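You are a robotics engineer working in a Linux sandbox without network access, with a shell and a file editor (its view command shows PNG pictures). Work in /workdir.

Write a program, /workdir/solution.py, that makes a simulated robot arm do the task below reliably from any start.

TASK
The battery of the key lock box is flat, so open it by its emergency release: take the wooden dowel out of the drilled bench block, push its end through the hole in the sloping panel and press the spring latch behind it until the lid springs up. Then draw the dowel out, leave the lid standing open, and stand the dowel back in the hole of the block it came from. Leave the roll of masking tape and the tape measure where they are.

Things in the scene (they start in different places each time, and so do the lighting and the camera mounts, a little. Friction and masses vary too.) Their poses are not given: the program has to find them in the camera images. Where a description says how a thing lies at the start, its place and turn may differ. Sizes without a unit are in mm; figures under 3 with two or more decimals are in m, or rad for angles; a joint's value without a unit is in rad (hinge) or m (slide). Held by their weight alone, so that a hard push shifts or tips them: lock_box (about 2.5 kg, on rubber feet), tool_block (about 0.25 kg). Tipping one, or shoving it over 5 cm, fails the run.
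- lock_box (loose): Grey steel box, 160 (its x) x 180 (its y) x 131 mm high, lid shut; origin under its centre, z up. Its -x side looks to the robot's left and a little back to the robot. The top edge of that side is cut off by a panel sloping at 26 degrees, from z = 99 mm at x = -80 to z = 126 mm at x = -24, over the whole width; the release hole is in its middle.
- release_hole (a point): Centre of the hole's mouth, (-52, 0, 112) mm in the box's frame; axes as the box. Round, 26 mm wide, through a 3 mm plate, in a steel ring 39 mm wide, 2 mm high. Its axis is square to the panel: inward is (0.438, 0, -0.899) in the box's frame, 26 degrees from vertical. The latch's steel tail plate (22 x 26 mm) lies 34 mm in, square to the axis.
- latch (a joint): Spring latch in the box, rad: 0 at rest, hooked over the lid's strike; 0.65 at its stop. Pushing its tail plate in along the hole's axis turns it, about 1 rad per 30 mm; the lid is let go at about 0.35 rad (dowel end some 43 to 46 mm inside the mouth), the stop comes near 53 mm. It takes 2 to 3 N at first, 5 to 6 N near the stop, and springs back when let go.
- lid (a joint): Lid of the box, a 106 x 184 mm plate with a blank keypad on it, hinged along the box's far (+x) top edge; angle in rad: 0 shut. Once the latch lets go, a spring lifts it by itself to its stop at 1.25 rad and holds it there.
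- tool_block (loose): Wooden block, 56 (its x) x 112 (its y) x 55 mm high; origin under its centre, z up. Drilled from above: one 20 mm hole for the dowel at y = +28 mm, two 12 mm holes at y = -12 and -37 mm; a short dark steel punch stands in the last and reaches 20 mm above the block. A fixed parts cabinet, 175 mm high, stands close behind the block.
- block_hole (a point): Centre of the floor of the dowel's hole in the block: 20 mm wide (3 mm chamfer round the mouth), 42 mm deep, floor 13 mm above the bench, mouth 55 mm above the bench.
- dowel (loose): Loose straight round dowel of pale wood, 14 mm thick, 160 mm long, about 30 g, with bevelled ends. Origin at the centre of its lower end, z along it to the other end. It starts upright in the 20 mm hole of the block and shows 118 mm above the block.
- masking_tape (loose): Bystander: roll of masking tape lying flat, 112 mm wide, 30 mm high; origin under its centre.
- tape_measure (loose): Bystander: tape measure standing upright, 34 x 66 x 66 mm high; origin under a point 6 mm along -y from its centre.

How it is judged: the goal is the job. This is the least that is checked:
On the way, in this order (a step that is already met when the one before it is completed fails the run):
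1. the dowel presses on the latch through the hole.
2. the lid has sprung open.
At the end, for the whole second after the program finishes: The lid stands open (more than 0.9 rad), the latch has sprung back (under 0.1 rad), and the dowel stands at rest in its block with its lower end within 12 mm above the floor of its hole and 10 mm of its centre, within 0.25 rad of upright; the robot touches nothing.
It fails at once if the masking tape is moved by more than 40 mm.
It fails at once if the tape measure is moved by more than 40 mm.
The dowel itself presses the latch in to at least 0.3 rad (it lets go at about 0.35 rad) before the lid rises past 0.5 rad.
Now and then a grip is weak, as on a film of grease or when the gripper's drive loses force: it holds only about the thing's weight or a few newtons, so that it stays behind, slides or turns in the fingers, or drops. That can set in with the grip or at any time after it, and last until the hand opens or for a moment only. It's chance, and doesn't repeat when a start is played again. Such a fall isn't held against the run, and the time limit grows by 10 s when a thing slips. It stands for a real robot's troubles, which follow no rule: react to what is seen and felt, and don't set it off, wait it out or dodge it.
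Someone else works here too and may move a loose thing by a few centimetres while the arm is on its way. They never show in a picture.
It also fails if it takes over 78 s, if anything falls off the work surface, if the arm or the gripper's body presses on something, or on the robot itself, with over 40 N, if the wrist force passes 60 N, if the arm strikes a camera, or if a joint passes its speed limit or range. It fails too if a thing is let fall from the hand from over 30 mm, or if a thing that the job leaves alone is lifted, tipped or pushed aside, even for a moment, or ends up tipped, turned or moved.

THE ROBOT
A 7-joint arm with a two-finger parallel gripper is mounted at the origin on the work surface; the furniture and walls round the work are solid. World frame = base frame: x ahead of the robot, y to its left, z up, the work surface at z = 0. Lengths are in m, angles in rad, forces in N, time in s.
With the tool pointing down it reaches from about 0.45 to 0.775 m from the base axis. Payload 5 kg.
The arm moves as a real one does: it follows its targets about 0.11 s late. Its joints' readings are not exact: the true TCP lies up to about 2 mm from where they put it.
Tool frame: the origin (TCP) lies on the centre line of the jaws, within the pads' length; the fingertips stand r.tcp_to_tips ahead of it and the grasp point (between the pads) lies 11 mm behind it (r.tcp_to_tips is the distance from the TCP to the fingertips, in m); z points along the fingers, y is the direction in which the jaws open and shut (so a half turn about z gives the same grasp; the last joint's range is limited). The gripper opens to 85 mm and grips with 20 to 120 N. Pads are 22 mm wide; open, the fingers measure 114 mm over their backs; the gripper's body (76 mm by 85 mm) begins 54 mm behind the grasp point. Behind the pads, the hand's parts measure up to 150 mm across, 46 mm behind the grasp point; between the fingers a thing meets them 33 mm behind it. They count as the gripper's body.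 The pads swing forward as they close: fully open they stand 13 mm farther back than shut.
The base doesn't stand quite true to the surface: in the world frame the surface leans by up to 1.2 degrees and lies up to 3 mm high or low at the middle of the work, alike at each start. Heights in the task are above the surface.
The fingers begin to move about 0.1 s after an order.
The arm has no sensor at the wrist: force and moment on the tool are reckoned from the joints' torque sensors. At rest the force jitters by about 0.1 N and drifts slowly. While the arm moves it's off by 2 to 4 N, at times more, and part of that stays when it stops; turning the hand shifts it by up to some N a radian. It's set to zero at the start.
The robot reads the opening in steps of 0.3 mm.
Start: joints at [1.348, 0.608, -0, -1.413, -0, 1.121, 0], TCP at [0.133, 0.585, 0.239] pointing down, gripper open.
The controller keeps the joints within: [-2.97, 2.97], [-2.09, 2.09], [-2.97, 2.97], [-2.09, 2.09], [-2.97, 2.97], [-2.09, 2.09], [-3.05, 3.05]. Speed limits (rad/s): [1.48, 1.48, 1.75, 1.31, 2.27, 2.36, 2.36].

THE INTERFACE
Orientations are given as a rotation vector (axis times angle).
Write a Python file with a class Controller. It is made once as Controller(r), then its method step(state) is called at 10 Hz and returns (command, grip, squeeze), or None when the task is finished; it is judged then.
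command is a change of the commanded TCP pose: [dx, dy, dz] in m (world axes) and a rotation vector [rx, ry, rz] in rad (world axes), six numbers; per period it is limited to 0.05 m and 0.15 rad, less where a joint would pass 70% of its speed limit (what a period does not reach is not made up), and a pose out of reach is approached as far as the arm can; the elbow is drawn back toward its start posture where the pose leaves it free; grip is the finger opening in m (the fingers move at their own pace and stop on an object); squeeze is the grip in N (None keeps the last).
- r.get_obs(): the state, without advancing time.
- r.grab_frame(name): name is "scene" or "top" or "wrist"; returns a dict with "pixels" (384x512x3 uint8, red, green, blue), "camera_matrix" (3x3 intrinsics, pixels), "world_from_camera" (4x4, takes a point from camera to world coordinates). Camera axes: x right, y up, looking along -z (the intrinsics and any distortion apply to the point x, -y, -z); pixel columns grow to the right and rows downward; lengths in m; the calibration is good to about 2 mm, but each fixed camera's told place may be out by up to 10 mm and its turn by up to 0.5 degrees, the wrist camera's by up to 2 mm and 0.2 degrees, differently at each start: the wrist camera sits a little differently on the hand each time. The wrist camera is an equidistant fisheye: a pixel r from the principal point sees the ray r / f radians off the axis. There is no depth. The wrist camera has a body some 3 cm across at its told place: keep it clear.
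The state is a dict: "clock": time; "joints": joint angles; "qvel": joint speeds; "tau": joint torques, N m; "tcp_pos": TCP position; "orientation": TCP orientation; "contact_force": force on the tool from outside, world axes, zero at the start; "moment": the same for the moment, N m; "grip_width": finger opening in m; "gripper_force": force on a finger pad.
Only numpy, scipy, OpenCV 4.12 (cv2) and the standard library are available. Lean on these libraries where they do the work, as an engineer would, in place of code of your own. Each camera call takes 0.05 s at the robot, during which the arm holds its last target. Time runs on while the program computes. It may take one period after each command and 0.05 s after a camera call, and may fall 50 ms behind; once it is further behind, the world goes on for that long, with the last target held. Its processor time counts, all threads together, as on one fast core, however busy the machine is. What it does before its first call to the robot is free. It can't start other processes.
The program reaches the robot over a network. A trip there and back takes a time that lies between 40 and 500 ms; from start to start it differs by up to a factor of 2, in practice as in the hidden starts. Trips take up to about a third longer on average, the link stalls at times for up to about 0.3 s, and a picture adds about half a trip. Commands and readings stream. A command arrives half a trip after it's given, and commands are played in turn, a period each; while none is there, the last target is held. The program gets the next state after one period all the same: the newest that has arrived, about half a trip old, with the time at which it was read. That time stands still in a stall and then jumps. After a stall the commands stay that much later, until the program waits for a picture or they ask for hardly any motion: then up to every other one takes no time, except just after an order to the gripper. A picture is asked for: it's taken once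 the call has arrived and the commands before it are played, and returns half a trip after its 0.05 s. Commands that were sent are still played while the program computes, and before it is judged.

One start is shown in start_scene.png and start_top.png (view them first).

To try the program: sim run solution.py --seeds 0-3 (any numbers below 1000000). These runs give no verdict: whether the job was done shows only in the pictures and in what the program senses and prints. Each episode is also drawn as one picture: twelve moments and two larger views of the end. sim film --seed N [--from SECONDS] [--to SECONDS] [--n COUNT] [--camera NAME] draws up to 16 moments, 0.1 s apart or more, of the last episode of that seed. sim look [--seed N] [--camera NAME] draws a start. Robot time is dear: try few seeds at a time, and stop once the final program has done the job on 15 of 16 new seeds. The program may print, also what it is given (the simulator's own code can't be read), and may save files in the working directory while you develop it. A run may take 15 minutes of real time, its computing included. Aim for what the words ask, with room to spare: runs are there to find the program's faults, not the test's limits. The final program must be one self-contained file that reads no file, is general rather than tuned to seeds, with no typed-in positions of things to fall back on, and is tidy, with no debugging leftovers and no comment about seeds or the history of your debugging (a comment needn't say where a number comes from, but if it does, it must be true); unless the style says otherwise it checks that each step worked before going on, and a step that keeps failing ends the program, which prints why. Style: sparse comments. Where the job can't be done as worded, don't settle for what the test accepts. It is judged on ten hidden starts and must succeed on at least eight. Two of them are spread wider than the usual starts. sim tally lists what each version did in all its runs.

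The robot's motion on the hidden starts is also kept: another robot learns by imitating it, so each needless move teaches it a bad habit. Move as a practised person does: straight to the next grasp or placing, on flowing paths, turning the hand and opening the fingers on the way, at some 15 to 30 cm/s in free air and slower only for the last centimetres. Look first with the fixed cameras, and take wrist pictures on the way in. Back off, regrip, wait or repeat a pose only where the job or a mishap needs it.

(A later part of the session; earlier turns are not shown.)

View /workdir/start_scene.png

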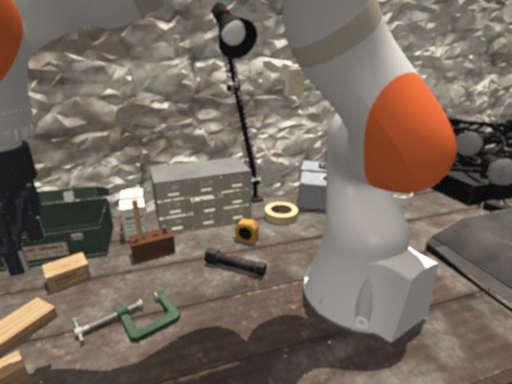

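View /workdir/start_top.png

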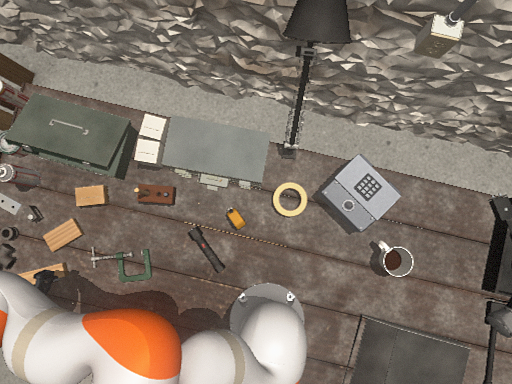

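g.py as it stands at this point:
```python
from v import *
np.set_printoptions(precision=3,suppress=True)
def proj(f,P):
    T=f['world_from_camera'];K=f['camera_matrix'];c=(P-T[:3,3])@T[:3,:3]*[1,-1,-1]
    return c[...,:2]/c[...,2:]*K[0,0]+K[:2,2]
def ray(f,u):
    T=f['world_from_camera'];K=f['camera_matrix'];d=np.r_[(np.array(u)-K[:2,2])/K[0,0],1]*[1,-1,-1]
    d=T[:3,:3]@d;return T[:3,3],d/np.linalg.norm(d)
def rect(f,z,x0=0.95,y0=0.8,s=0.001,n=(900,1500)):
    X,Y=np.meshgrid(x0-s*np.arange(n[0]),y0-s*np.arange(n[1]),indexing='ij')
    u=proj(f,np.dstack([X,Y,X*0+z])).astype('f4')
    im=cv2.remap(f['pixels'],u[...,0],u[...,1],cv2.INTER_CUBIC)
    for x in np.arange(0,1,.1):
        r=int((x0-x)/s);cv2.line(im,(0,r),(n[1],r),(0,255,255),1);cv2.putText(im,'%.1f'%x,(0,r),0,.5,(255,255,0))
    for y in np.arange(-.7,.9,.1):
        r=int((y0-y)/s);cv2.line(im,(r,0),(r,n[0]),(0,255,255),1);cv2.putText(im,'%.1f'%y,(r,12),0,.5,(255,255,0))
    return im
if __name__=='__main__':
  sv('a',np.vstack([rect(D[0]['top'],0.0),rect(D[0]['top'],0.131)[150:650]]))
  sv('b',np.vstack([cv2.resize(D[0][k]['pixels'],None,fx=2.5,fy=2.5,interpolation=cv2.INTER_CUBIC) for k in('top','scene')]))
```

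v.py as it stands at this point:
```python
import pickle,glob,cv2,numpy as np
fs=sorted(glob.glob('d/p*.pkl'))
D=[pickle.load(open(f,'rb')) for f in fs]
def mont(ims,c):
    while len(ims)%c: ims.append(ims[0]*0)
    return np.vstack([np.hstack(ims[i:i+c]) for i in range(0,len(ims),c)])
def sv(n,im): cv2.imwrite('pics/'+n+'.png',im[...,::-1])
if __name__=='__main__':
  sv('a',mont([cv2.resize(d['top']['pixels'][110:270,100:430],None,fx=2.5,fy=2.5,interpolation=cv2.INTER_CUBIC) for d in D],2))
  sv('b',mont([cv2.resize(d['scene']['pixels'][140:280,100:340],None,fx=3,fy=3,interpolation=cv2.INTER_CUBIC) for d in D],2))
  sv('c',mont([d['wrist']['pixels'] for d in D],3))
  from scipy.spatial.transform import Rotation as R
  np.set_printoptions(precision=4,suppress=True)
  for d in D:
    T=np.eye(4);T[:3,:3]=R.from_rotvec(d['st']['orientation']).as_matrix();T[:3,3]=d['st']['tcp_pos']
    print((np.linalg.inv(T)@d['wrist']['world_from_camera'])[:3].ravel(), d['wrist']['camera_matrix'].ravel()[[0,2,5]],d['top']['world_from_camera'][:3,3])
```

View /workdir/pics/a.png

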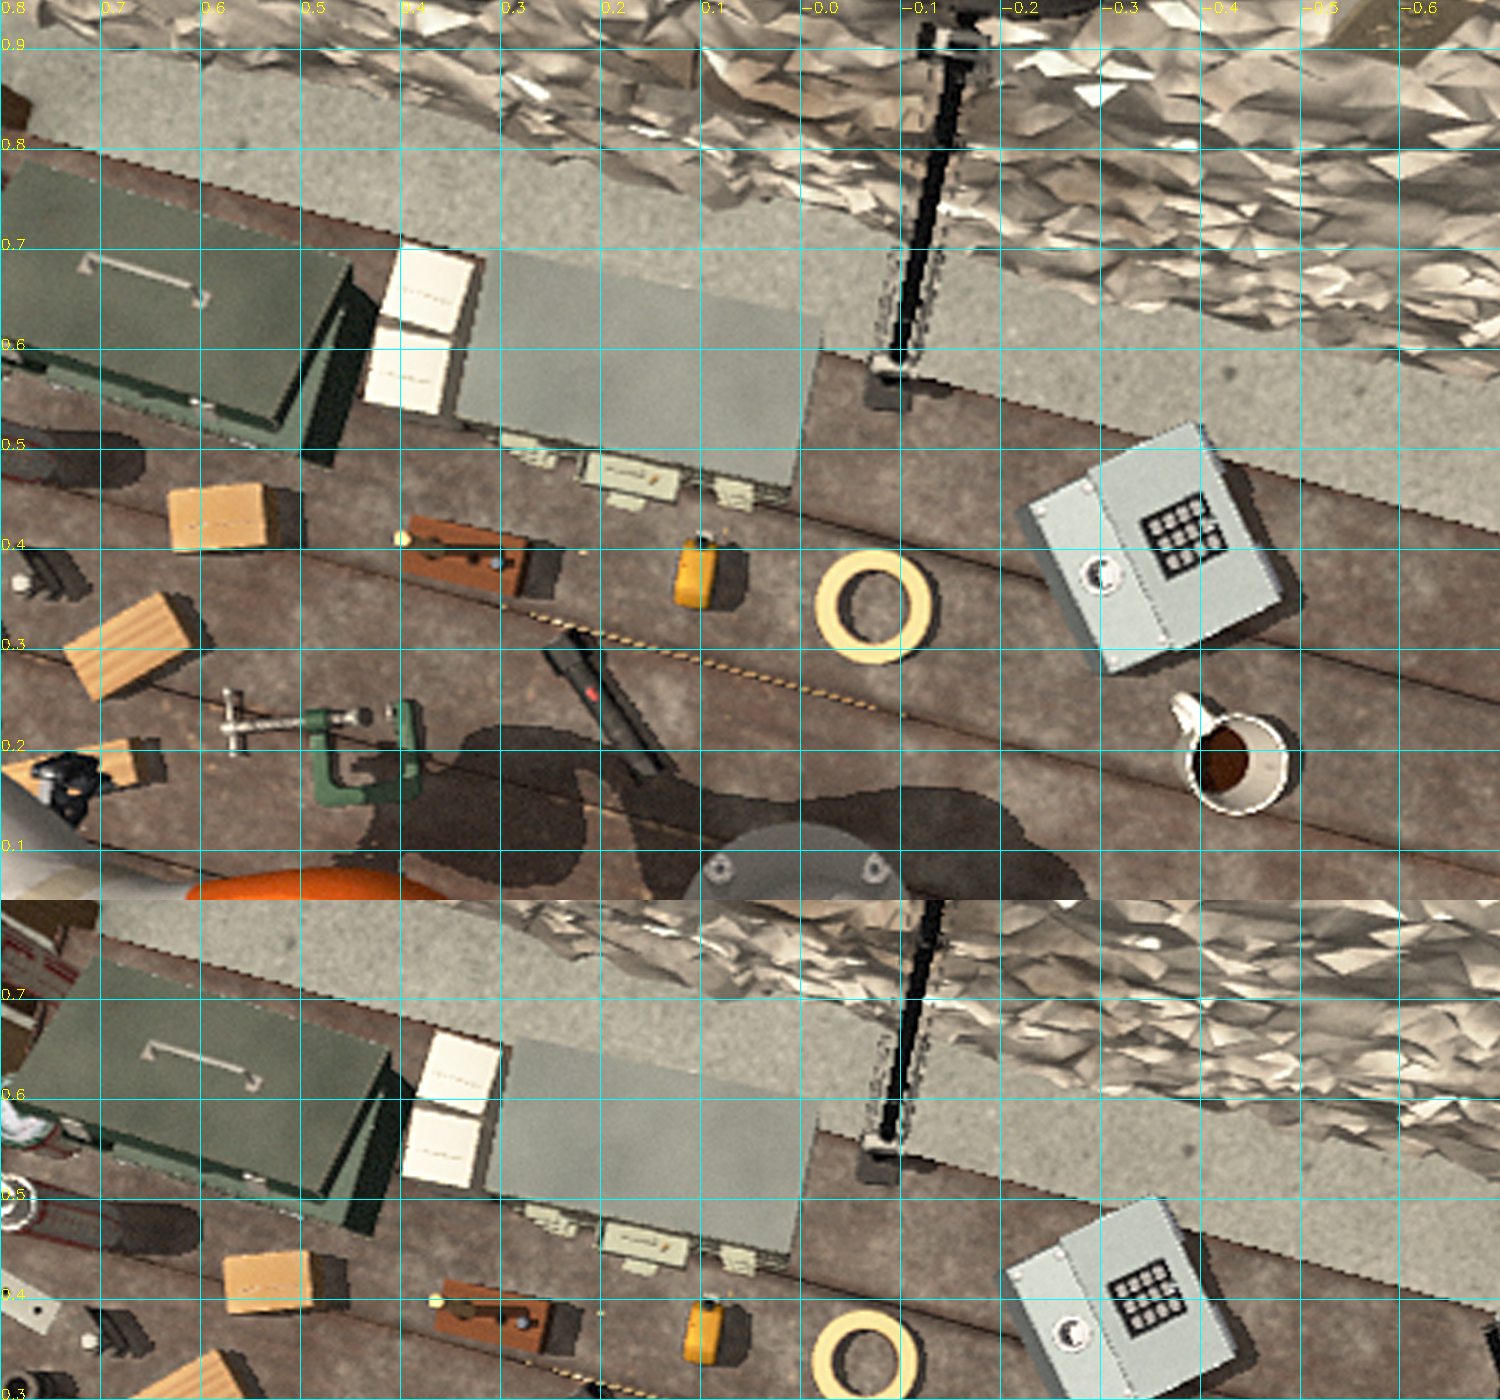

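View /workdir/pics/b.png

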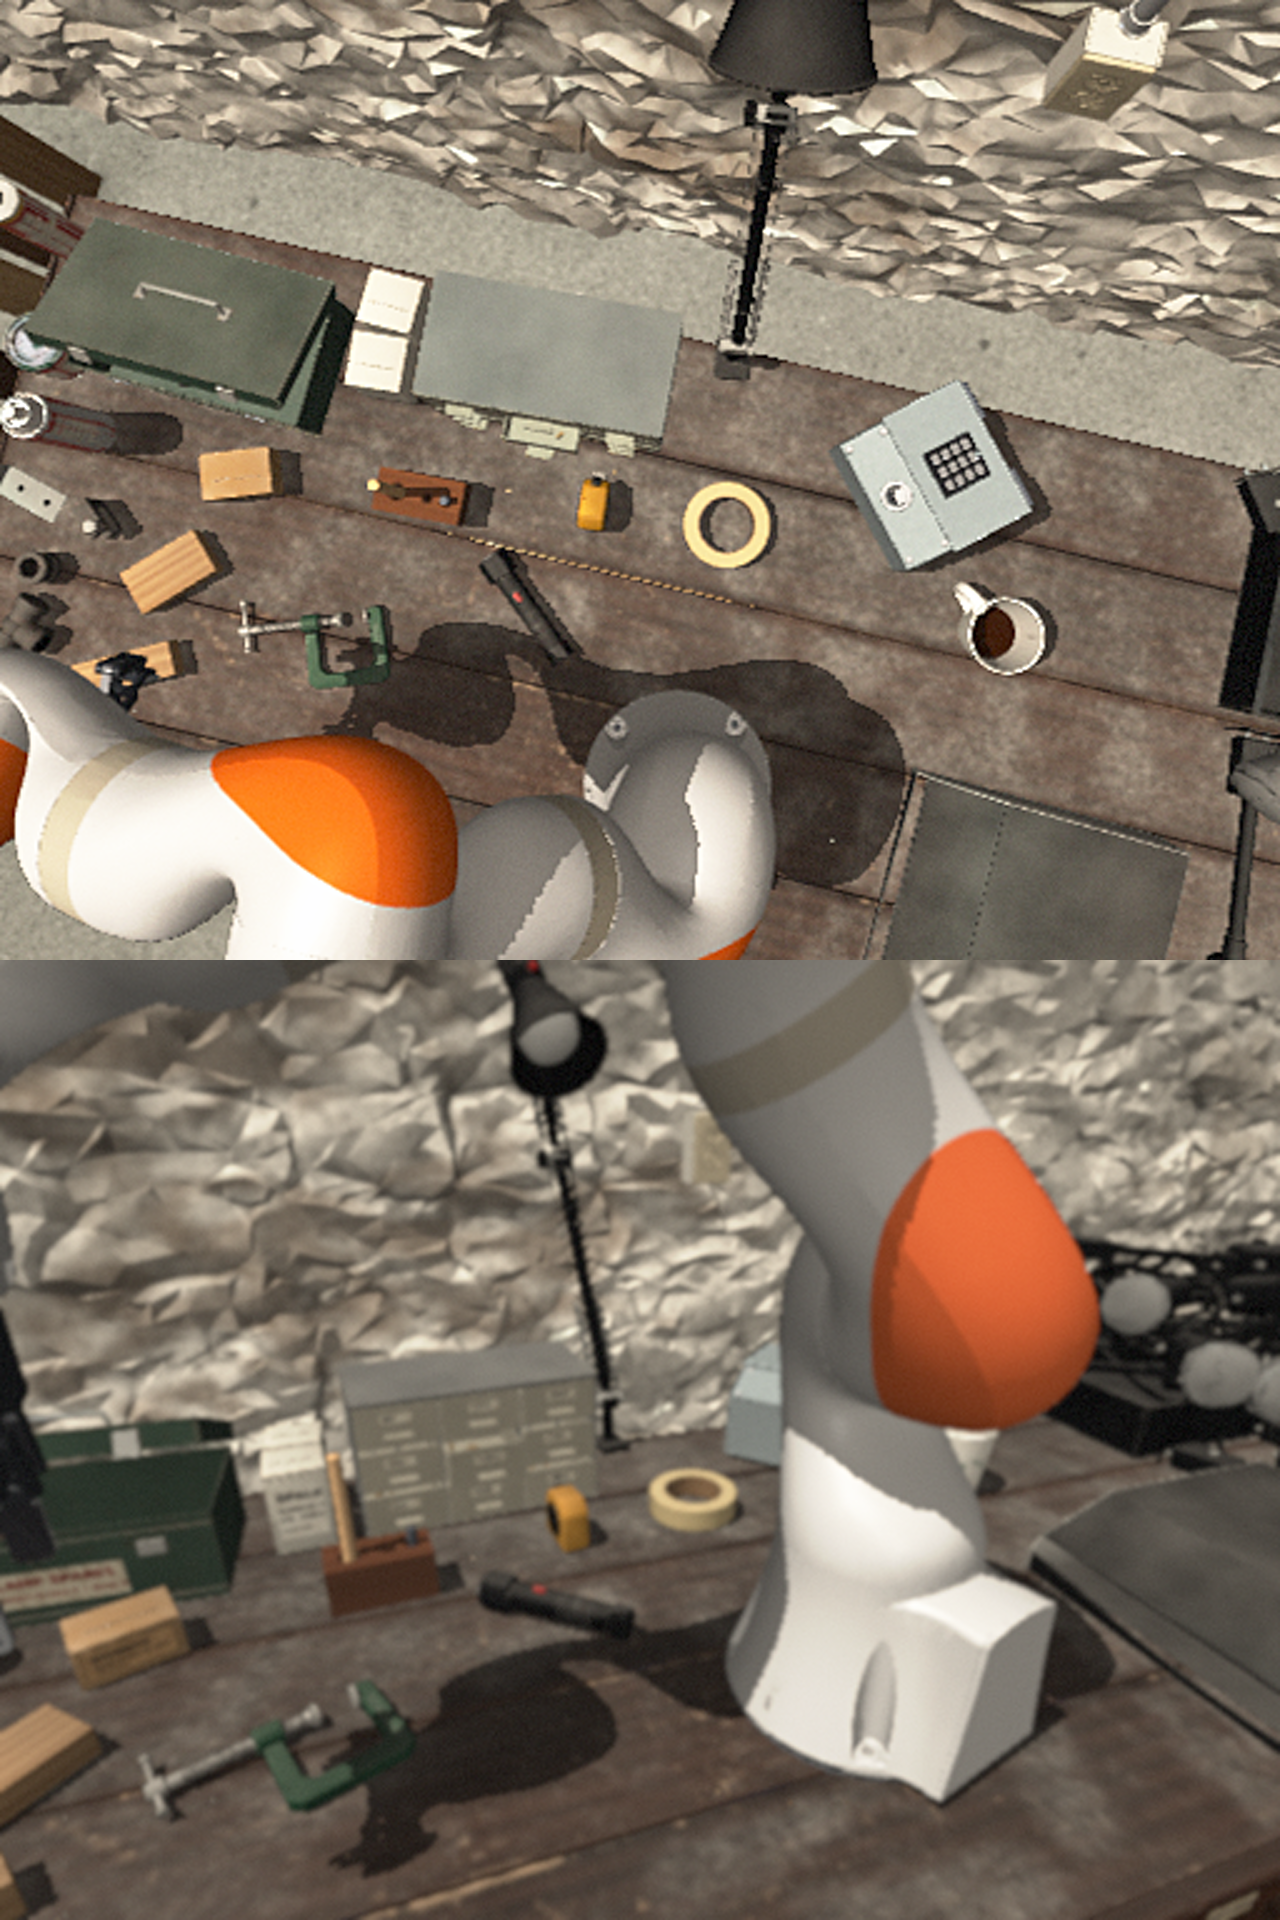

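```bash
cd /workdir; cat > t1.py <<'E'
from g import *
def rect2(f,z,x0,y0,s,n):
    X,Y=np.meshgrid(x0-s*np.arange(n[0]),y0-s*np.arange(n[1]),indexing='ij')
    u=proj(f,np.dstack([X,Y,X*0+z])).astype('f4')
    return cv2.remap(f['pixels'],u[...,0],u[...,1],cv2.INTER_CUBIC)
ims=[]
for d in D:
  for k in ('top','wrist'):
    im=d[k]['pixels'].astype('f4')+4
    L=np.log(cv2.GaussianBlur(im,(0,0),.7))
    ims.append(np.dstack([np.clip((L[...,0]-L[...,1])*300,0,255)]*3).astype('u1'))
sv('a',mont(ims[:12],3))
sv('b',mont([rect2(d['top'],.131,.55,-.15,.0008,(400,400)) for d in D],4))
def tri(rs):
    A=sum(np.eye(3)-np.outer(d,d) for o,d in rs);b=sum((np.eye(3)-np.outer(d,d))@o for o,d in rs);return np.linalg.solve(A,b)
d=D[0]
for n,a,b in [('lampjoint',(770,118),(553,1160)),('lampbase',(735,350),(608,1400)),('head',(795,60),(560,1050)),('cabL',(415,395),(352,1408)),('cabR',(668,440),(592,1378)),('dowel',(373,485),(333,1456)),('drawer',(507,440),(452,1445))]:
    print(n,tri([ray(d['top'],np.array(a)/2.5-.3),ray(d['scene'],(np.array(b)-[0,960])/2.5-.3)]))
E
python3 t1.py
```

View /workdir/pics/a.png

View /workdir/pics/b.png

```text
lampjoint [ 0.732 -0.106  0.391]
lampbase [ 0.566 -0.089  0.061]
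head [ 0.717 -0.114  0.539]
cabL [0.502 0.302 0.163]
cabR [0.443 0.007 0.153]
dowel [0.396 0.355 0.159]
drawer [0.453 0.204 0.108]
```

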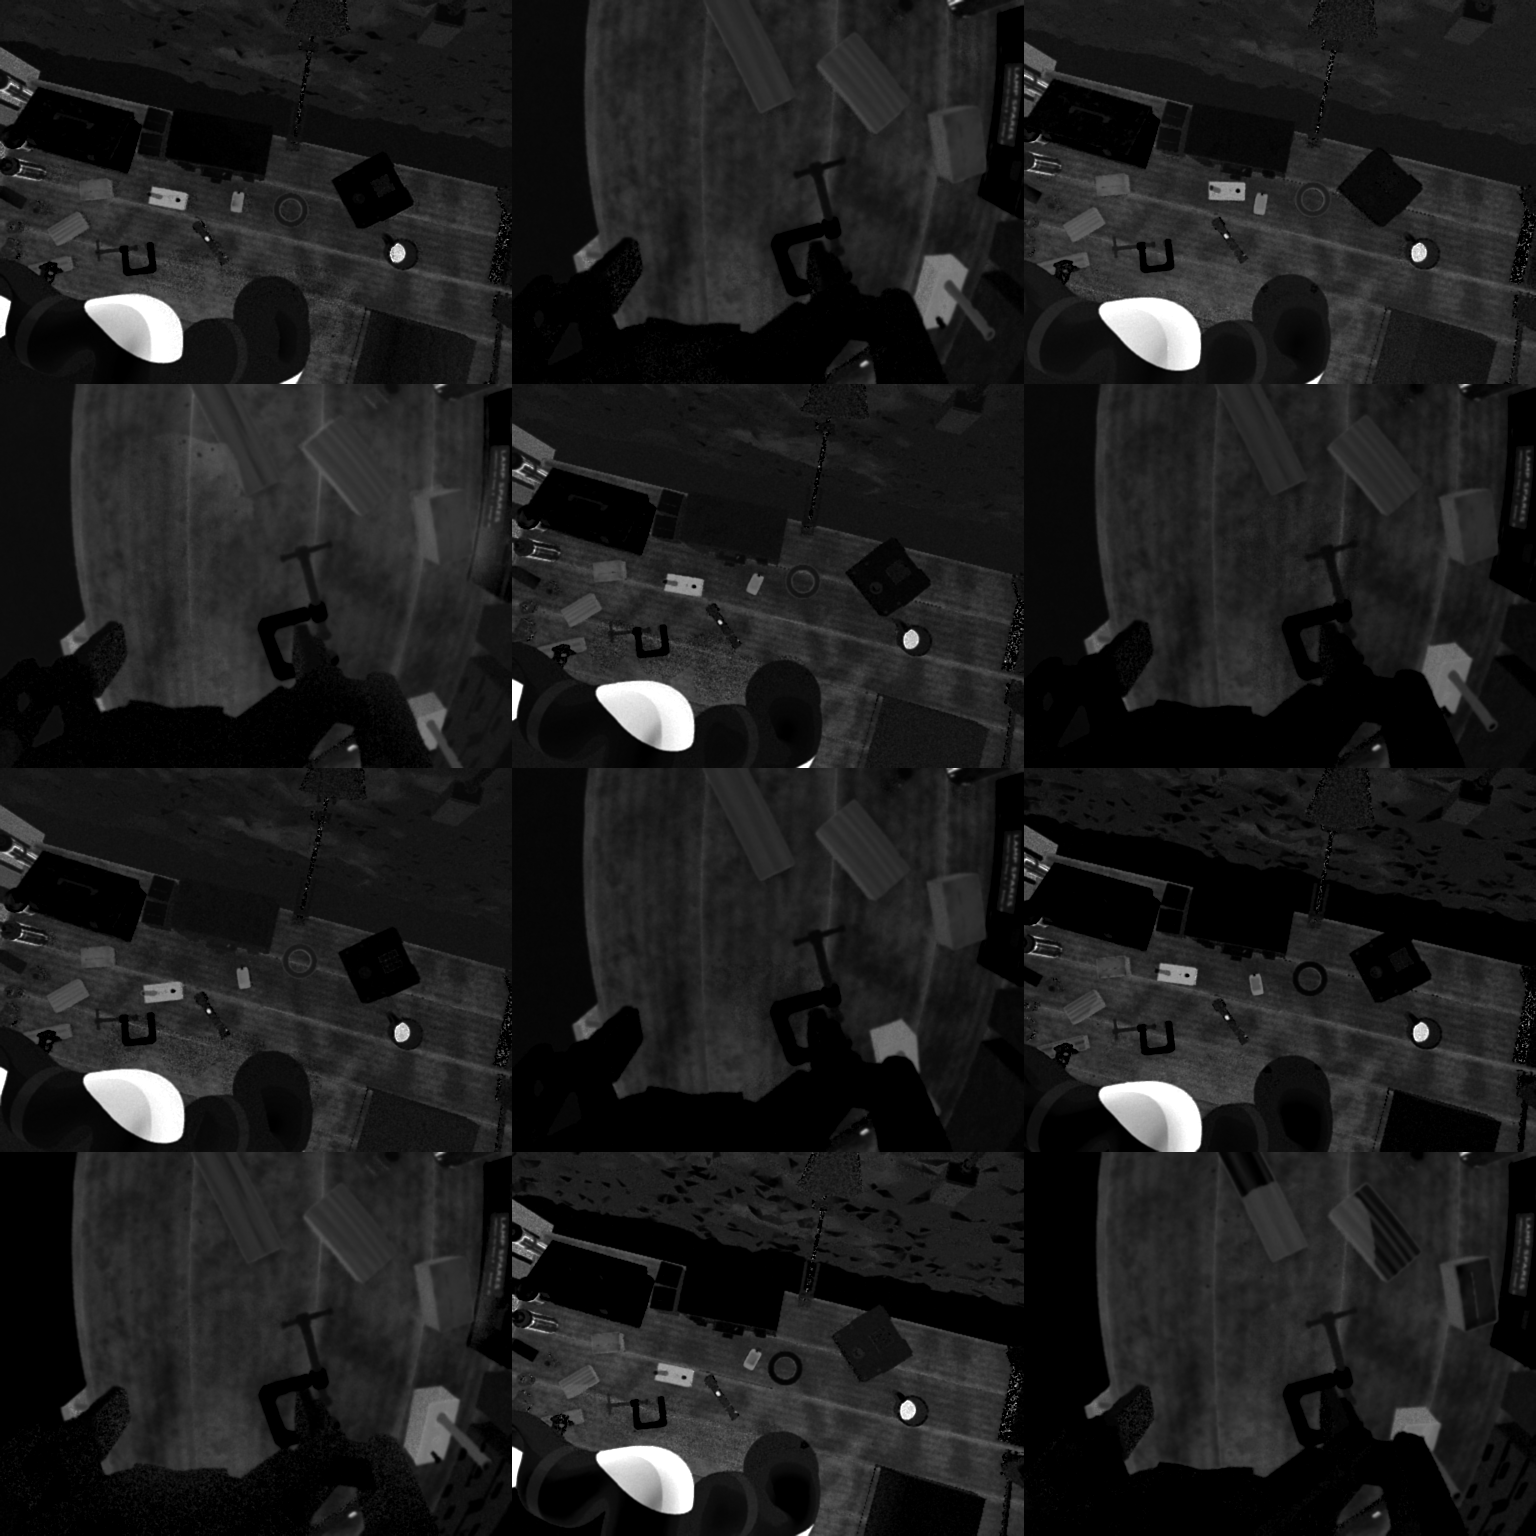

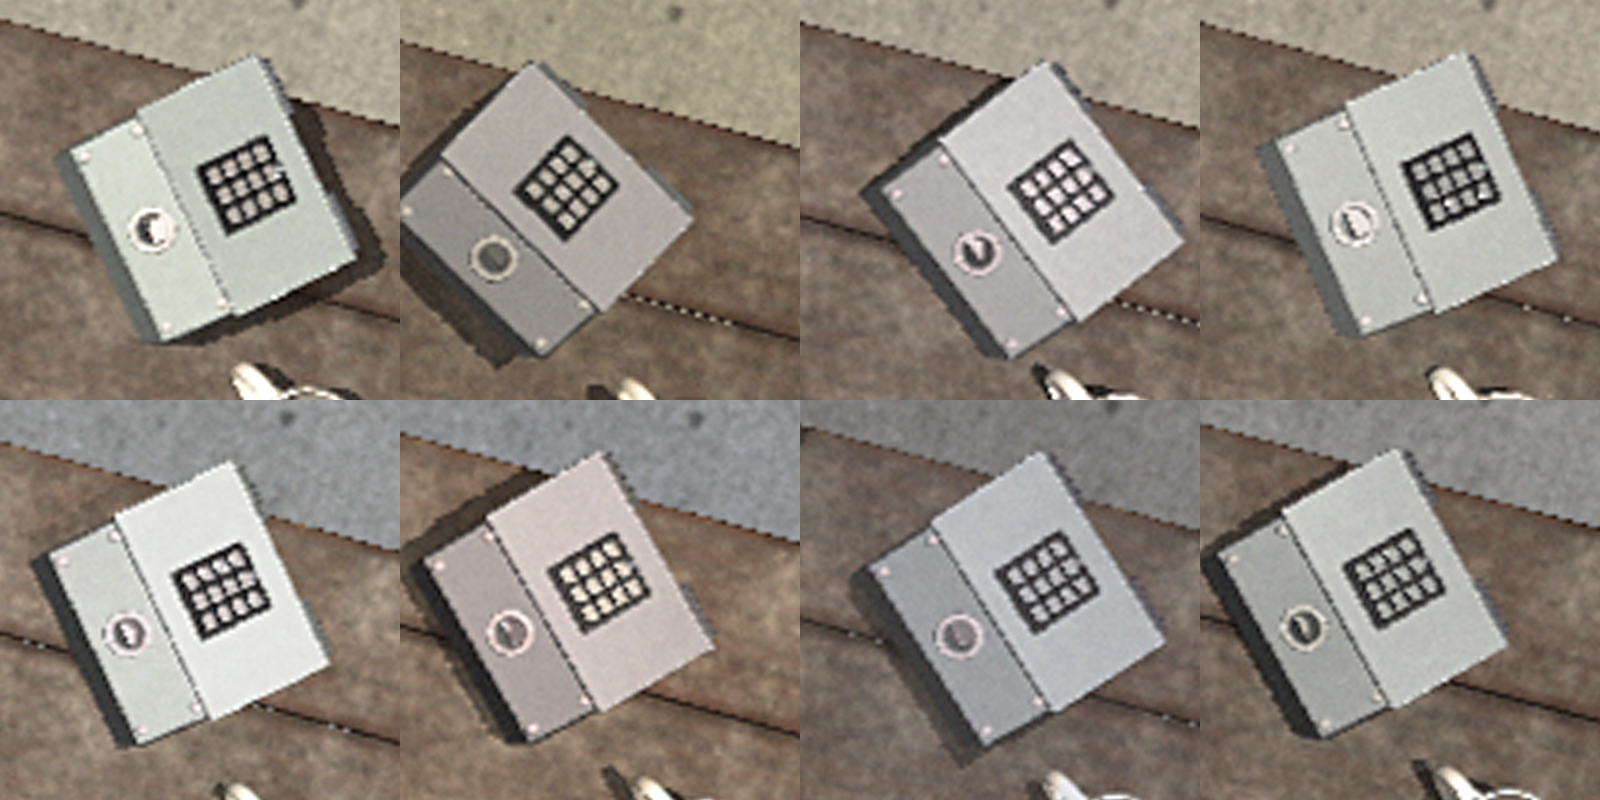

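```bash
cd /workdir; cat > vis.py <<'E'
import cv2
import numpy as np
from scipy.optimize import least_squares
from scipy.spatial.transform import Rotation, Slerp

cv2.setNumThreads(1)

UP = np.array([0.0, 0.0, 1.0])
DOWEL_LEN, DOWEL_R = 0.160, 0.007
BLOCK_HALF, BLOCK_TOP = np.array([0.028, 0.056]), 0.055
BLOCK_MOUTH, BLOCK_DEPTH = np.array([0.0, 0.028, BLOCK_TOP]), 0.042
BOX_TOP = 0.131
BOX_MOUTH = np.array([-0.052, 0.0, 0.1125])
BOX_INWARD = np.array([0.438, 0.0, -0.899])
BOX_UPSLOPE = np.array([0.899, 0.0, 0.438])


def unit(v):
    return v / np.linalg.norm(v, axis=-1, keepdims=True)


def turn(yaw):
    c, s = np.cos(yaw), np.sin(yaw)
    return np.array([[c, -s, 0], [s, c, 0], [0, 0, 1]])


def place(pose, points):
    """World position of points given in the frame of a thing at pose (x, y, z, yaw)."""
    return points @ turn(pose[3]).T + pose[:3]


class View:
    """One picture with its camera model."""

    def __init__(self, frame, fisheye):
        self.rgb = frame["pixels"].astype(np.float32)
        self.log = np.log(cv2.GaussianBlur(self.rgb, (0, 0), 0.7) + 6)
        self.red = self.log[..., 0] - self.log[..., 1]
        k, t = np.asarray(frame["camera_matrix"]), np.asarray(frame["world_from_camera"])
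        self.focal, self.centre = np.diag(k)[:2], k[:2, 2]
        self.origin, self.axes = t[:3, 3], t[:3, :3] * [1, -1, -1]
        self.fisheye = fisheye

    def project(self, points):
        c = (points - self.origin) @ self.axes
        if not self.fisheye:
            return c[..., :2] / c[..., 2:] * self.focal + self.centre
        rho = np.hypot(c[..., :1], c[..., 1:2]) + 1e-12
        return c[..., :2] * np.arctan2(rho, c[..., 2:]) / rho * self.focal + self.centre

    def sample(self, image, pixels):
        pixels = pixels.astype(np.float32)
        return cv2.remap(image, pixels[..., 0], pixels[..., 1], cv2.INTER_LINEAR,
                         borderMode=cv2.BORDER_REPLICATE)

    def inside(self, pixels, margin=0):
        size = np.array(self.red.shape[::-1])
        return np.all((pixels >= margin) & (pixels < size - 1 - margin), axis=-1)

    def plan(self, image, centre, half, z, cell):
        """The image as seen on the level plane at z, and the world point of each cell."""
        x, y = (c + np.arange(-h, h, cell) for c, h in zip(centre, half))
        grid = np.dstack([*np.meshgrid(x, y), np.full((len(y), len(x)), z)])
        return self.sample(image, self.project(grid)), grid


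def line(a, b, step=0.004):
    a, b = np.array(a, float), np.array(b, float)
    n = max(int(np.linalg.norm(b - a) / step), 2)
    points = a + np.outer((np.arange(n) + 0.5) / n, b - a)
    return np.hstack([points, np.tile(unit(b - a), (n, 1))])


def circle(centre, radius, u, v, n):
    a = np.linspace(0, 2 * np.pi, n, endpoint=False)[:, None]
    return np.hstack([centre + radius * (np.cos(a) * u + np.sin(a) * v), np.cos(a) * v - np.sin(a) * u])


def find_edges(view, image, points, tangents, reach, floor):
    """Strongest edge across each model point: its pixel, the normal there, and whether there is one."""
    pixels = view.project(points)
    along = unit(view.project(points + 1e-4 * tangents) - pixels)
    normals = along[:, ::-1] * [1, -1]
    offsets = np.arange(-reach - 1, reach + 1.1, 0.5)
    across = pixels[:, None] + offsets[:, None] * normals[:, None]
    profile = sum(view.sample(image, across + k * along[:, None]) for k in (-1, 0, 1)) / 3
    profile = profile.reshape(len(points), len(offsets), -1)
    slope = np.linalg.norm(profile[:, 2:] - profile[:, :-2], axis=2)
    offsets = offsets[1:-1]
    peak = (slope[:, 1:-1] >= slope[:, :-2]) & (slope[:, 1:-1] >= slope[:, 2:])
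    best = 1 + np.argmax(slope[:, 1:-1] * peak * np.exp(-0.7 * (offsets[1:-1] / reach) ** 2), axis=1)
    a, b, c = (slope[np.arange(len(points)), best + k] for k in (-1, 0, 1))
    shift = offsets[best] + 0.25 * np.clip((a - c) / np.minimum(a - 2 * b + c, -1e-9), -1, 1)
    found = peak.any(axis=1) & (b > floor) & view.inside(pixels, 3)
    return pixels + shift[:, None] * normals, normals, found


def fit_edges(view, image, model, start, spread, reaches, floor):
    """Fit model(x) -> (points, tangents) to edges; returns x and the share of points that lie on one."""
    x = np.array(start, float)
    for reach in reaches:
        pixels, normals, found = find_edges(view, image, *model(x), reach, floor)

        def miss(x):
            return np.sum((view.project(model(x)[0]) - pixels) * normals, axis=1)

        x = least_squares(lambda x: np.r_[miss(x)[found], (x - start) / spread], x, loss="cauchy",
                          f_scale=max(reach / 4, 0.5), x_scale=spread, max_nfev=8).x
    return x, np.mean(found & (np.abs(miss(x)) < 1.0))


def rigid(edges):
    return lambda pose: (place(pose, edges[:, :3]), edges[:, 3:] @ turn(pose[3]).T)


def block_outline(view, pose):
    """The block's edges that have one face turned to the camera and one turned away."""
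    eye = (view.origin - pose[:3]) @ turn(pose[3])
    bounds = np.array([[*-BLOCK_HALF, 0.0], [*BLOCK_HALF, BLOCK_TOP]])
    facing = np.array([eye < bounds[0], eye > bounds[1]])
    edges = []
    for i, j, k in ((0, 1, 2), (1, 2, 0), (2, 0, 1)):
        for a, b in np.ndindex(2, 2):
            if facing[a, i] != facing[b, j]:
                ends = bounds.copy()
                ends[:, i], ends[:, j] = bounds[a, i], bounds[b, j]
                edges.append(line(*ends, 0.003))
    return np.vstack(edges)


def find_block(view, near=None):
    """Pose of the red-brown block, anywhere in reach or close to an earlier pose."""
    cell = 0.003
    centre, half = ((0.45, 0.0), (0.33, 0.7)) if near is None else (near[:2], (0.16, 0.16))
    red, grid = view.plan(view.red, centre, half, BLOCK_TOP / 2, cell)
    mask = (red > np.median(red) + 0.26).astype(np.uint8)
    mask = cv2.morphologyEx(mask, cv2.MORPH_OPEN, np.ones((3, 3)))
    mask = cv2.morphologyEx(mask, cv2.MORPH_CLOSE, np.ones((7, 7)))
    best, best_share = None, 0.45
    for contour in cv2.findContours(mask, cv2.RETR_EXTERNAL, cv2.CHAIN_APPROX_SIMPLE)[0]:
        middle, size, angle = cv2.minAreaRect(contour)
        if not (0.04 < min(size) * cell < 0.11 and 0.085 < max(size) * cell < 0.18):
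            continue
        yaw = np.radians(angle + 90 * (size[0] > size[1]))
        ahead = 0.0 if near is None else near[3]
        yaw = ahead + (yaw - ahead + np.pi / 2) % np.pi - np.pi / 2
        pose = np.r_[grid[0, 0, :2] + np.multiply(middle, cell), 0.0, yaw]
        spread = np.array([0.03, 0.03, 0.01 if view.fisheye else 1e-4, 0.5])
        for reaches in ((12, 6), (3, 2)) if view.fisheye else ((3, 2),):
            pose, share = fit_edges(view, view.red, rigid(block_outline(view, pose)), pose, spread, reaches, 0.04)
        if share > best_share:
            best, best_share = pose, share
    return best, best_share


def box_sketch(yaw, cell):
    """Brightness of the shut box from above: grey top, dark keypad, dark bench."""
    a = np.arange(-round(0.125 / cell), round(0.125 / cell) + 1) * cell
    x, y, _ = np.moveaxis(np.dstack([*np.meshgrid(a, a), np.zeros((len(a), len(a)))]) @ turn(yaw), 2, 0)
    top = (np.abs(x) < 0.08) & (np.abs(y) < 0.09)
    keypad = (np.abs(x - 0.029) < 0.032) & (np.abs(y) < 0.03)
    return (top & ~keypad).astype(np.float32)


def find_box(view):
    cell = 0.005
    dark = cv2.erode(view.log.mean(axis=2), np.ones((3, 3)))
    image, grid = view.plan(dark, (0.45, 0.0), (0.36, 0.7), BOX_TOP, cell)
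    best = (0.0, None)
    for yaw in np.radians(np.arange(-130, 1, 6)):
        sketch = box_sketch(yaw, cell)
        _, score, _, (col, row) = cv2.minMaxLoc(cv2.matchTemplate(image, sketch, cv2.TM_CCOEFF_NORMED))
        if score > best[0]:
            best = score, np.r_[grid[row + len(sketch) // 2, col + len(sketch) // 2, :2], 0.0, yaw]
    pose, share = fit_edges(view, view.log, rigid(BOX_EDGES), best[1], np.array([0.03, 0.03, 1e-4, 0.3]), (3, 2), 0.05)
    return pose, share, best[0]

BOX_EDGES = np.vstack([
    line((-0.08, -0.09, 0.099), (-0.08, 0.09, 0.099)),
    line((0.08, -0.092, 0.131), (0.08, 0.092, 0.131)),
    *(line((-0.08, y, 0.099), (-0.026, y, 0.125)) for y in (-0.09, 0.09)),
    *(line((-0.026, y, 0.131), (0.08, y, 0.131)) for y in (-0.092, 0.092))])
E
cat > t2.py <<'E'
from v import *
from vis import *
import time
np.set_printoptions(precision=3,suppress=True)
def draw(v,pts,box,s=4):
    x0,y0,x1,y1=box
    im=cv2.resize(v.rgb[y0:y1,x0:x1].astype('u1'),None,fx=s,fy=s,interpolation=cv2.INTER_CUBIC)
    for p in v.project(pts): cv2.circle(im,tuple(np.round((p-[x0,y0]+.5)*s-.5).astype(int)),1,(0,255,0),-1)
    return im
if __name__=='__main__':
  ims=[]
  for d in D:
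    t=time.process_time();v=View(d['top'],False);b,s=find_block(v);t1=time.process_time();x,sh,sc=find_box(v);t2=time.process_time()
    m=place(x,BOX_MOUTH);ax=turn(x[3])@BOX_INWARD
    out=[]
    for al in (15,20,26,32):
        a=np.radians(al-26); z=turn(x[3])@np.array([-np.sin(a),0,-np.cos(a)])
        w=m-ax*(0.14-0.05)-z*(0.292-0.011)
        out.append(np.linalg.norm(w-[0,0,.36]))
    print(place(b,BLOCK_MOUTH),b[3].round(2),round(s,2),m,np.degrees(x[3]).round(),round(sh,2),round(sc,2),np.array(out),round(t1-t,3),round(t2-t1,3))
    ims.append(draw(v,np.vstack([place(b,block_outline(v,b)[:,:3]),place(x,BOX_EDGES[:,:3])]),(120,135,420,250),3))
  sv('a',mont(ims,2))
E
python3 t2.py
```

View /workdir/pics/a.png

```text
[0.398 0.354 0.055] -0.22 0.99 [ 0.367 -0.276  0.113] -64.0 0.92 0.69 [0.394 0.415 0.44  0.464] 0.061 0.032
[0.387 0.237 0.055] -0.05 0.95 [ 0.344 -0.228  0.112] -44.0 0.91 0.65 [0.34  0.363 0.391 0.418] 0.049 0.031
[0.374 0.335 0.055] -0.17 0.97 [ 0.349 -0.296  0.113] -52.0 0.92 0.72 [0.383 0.407 0.435 0.462] 0.034 0.028
[0.312 0.375 0.055] 0.1 1.0 [ 0.372 -0.278  0.113] -66.0 0.94 0.72 [0.401 0.422 0.446 0.47 ] 0.016 0.03
[0.389 0.384 0.055] -0.18 0.97 [ 0.364 -0.256  0.112] -65.0 0.85 0.76 [0.383 0.403 0.427 0.45 ] 0.016 0.027
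[0.319 0.368 0.055] -0.23 0.88 [ 0.365 -0.241  0.112] -60.0 0.93 0.67 [0.373 0.393 0.418 0.443] 0.035 0.028
[0.305 0.379 0.055] -0.08 0.92 [ 0.362 -0.281  0.113] -57.0 0.99 0.76 [0.388 0.41  0.437 0.463] 0.014 0.027
[0.371 0.417 0.055] 0.14 1.0 [ 0.369 -0.236  0.113] -61.0 0.92 0.71 [0.375 0.395 0.42  0.444] 0.028 0.027
```

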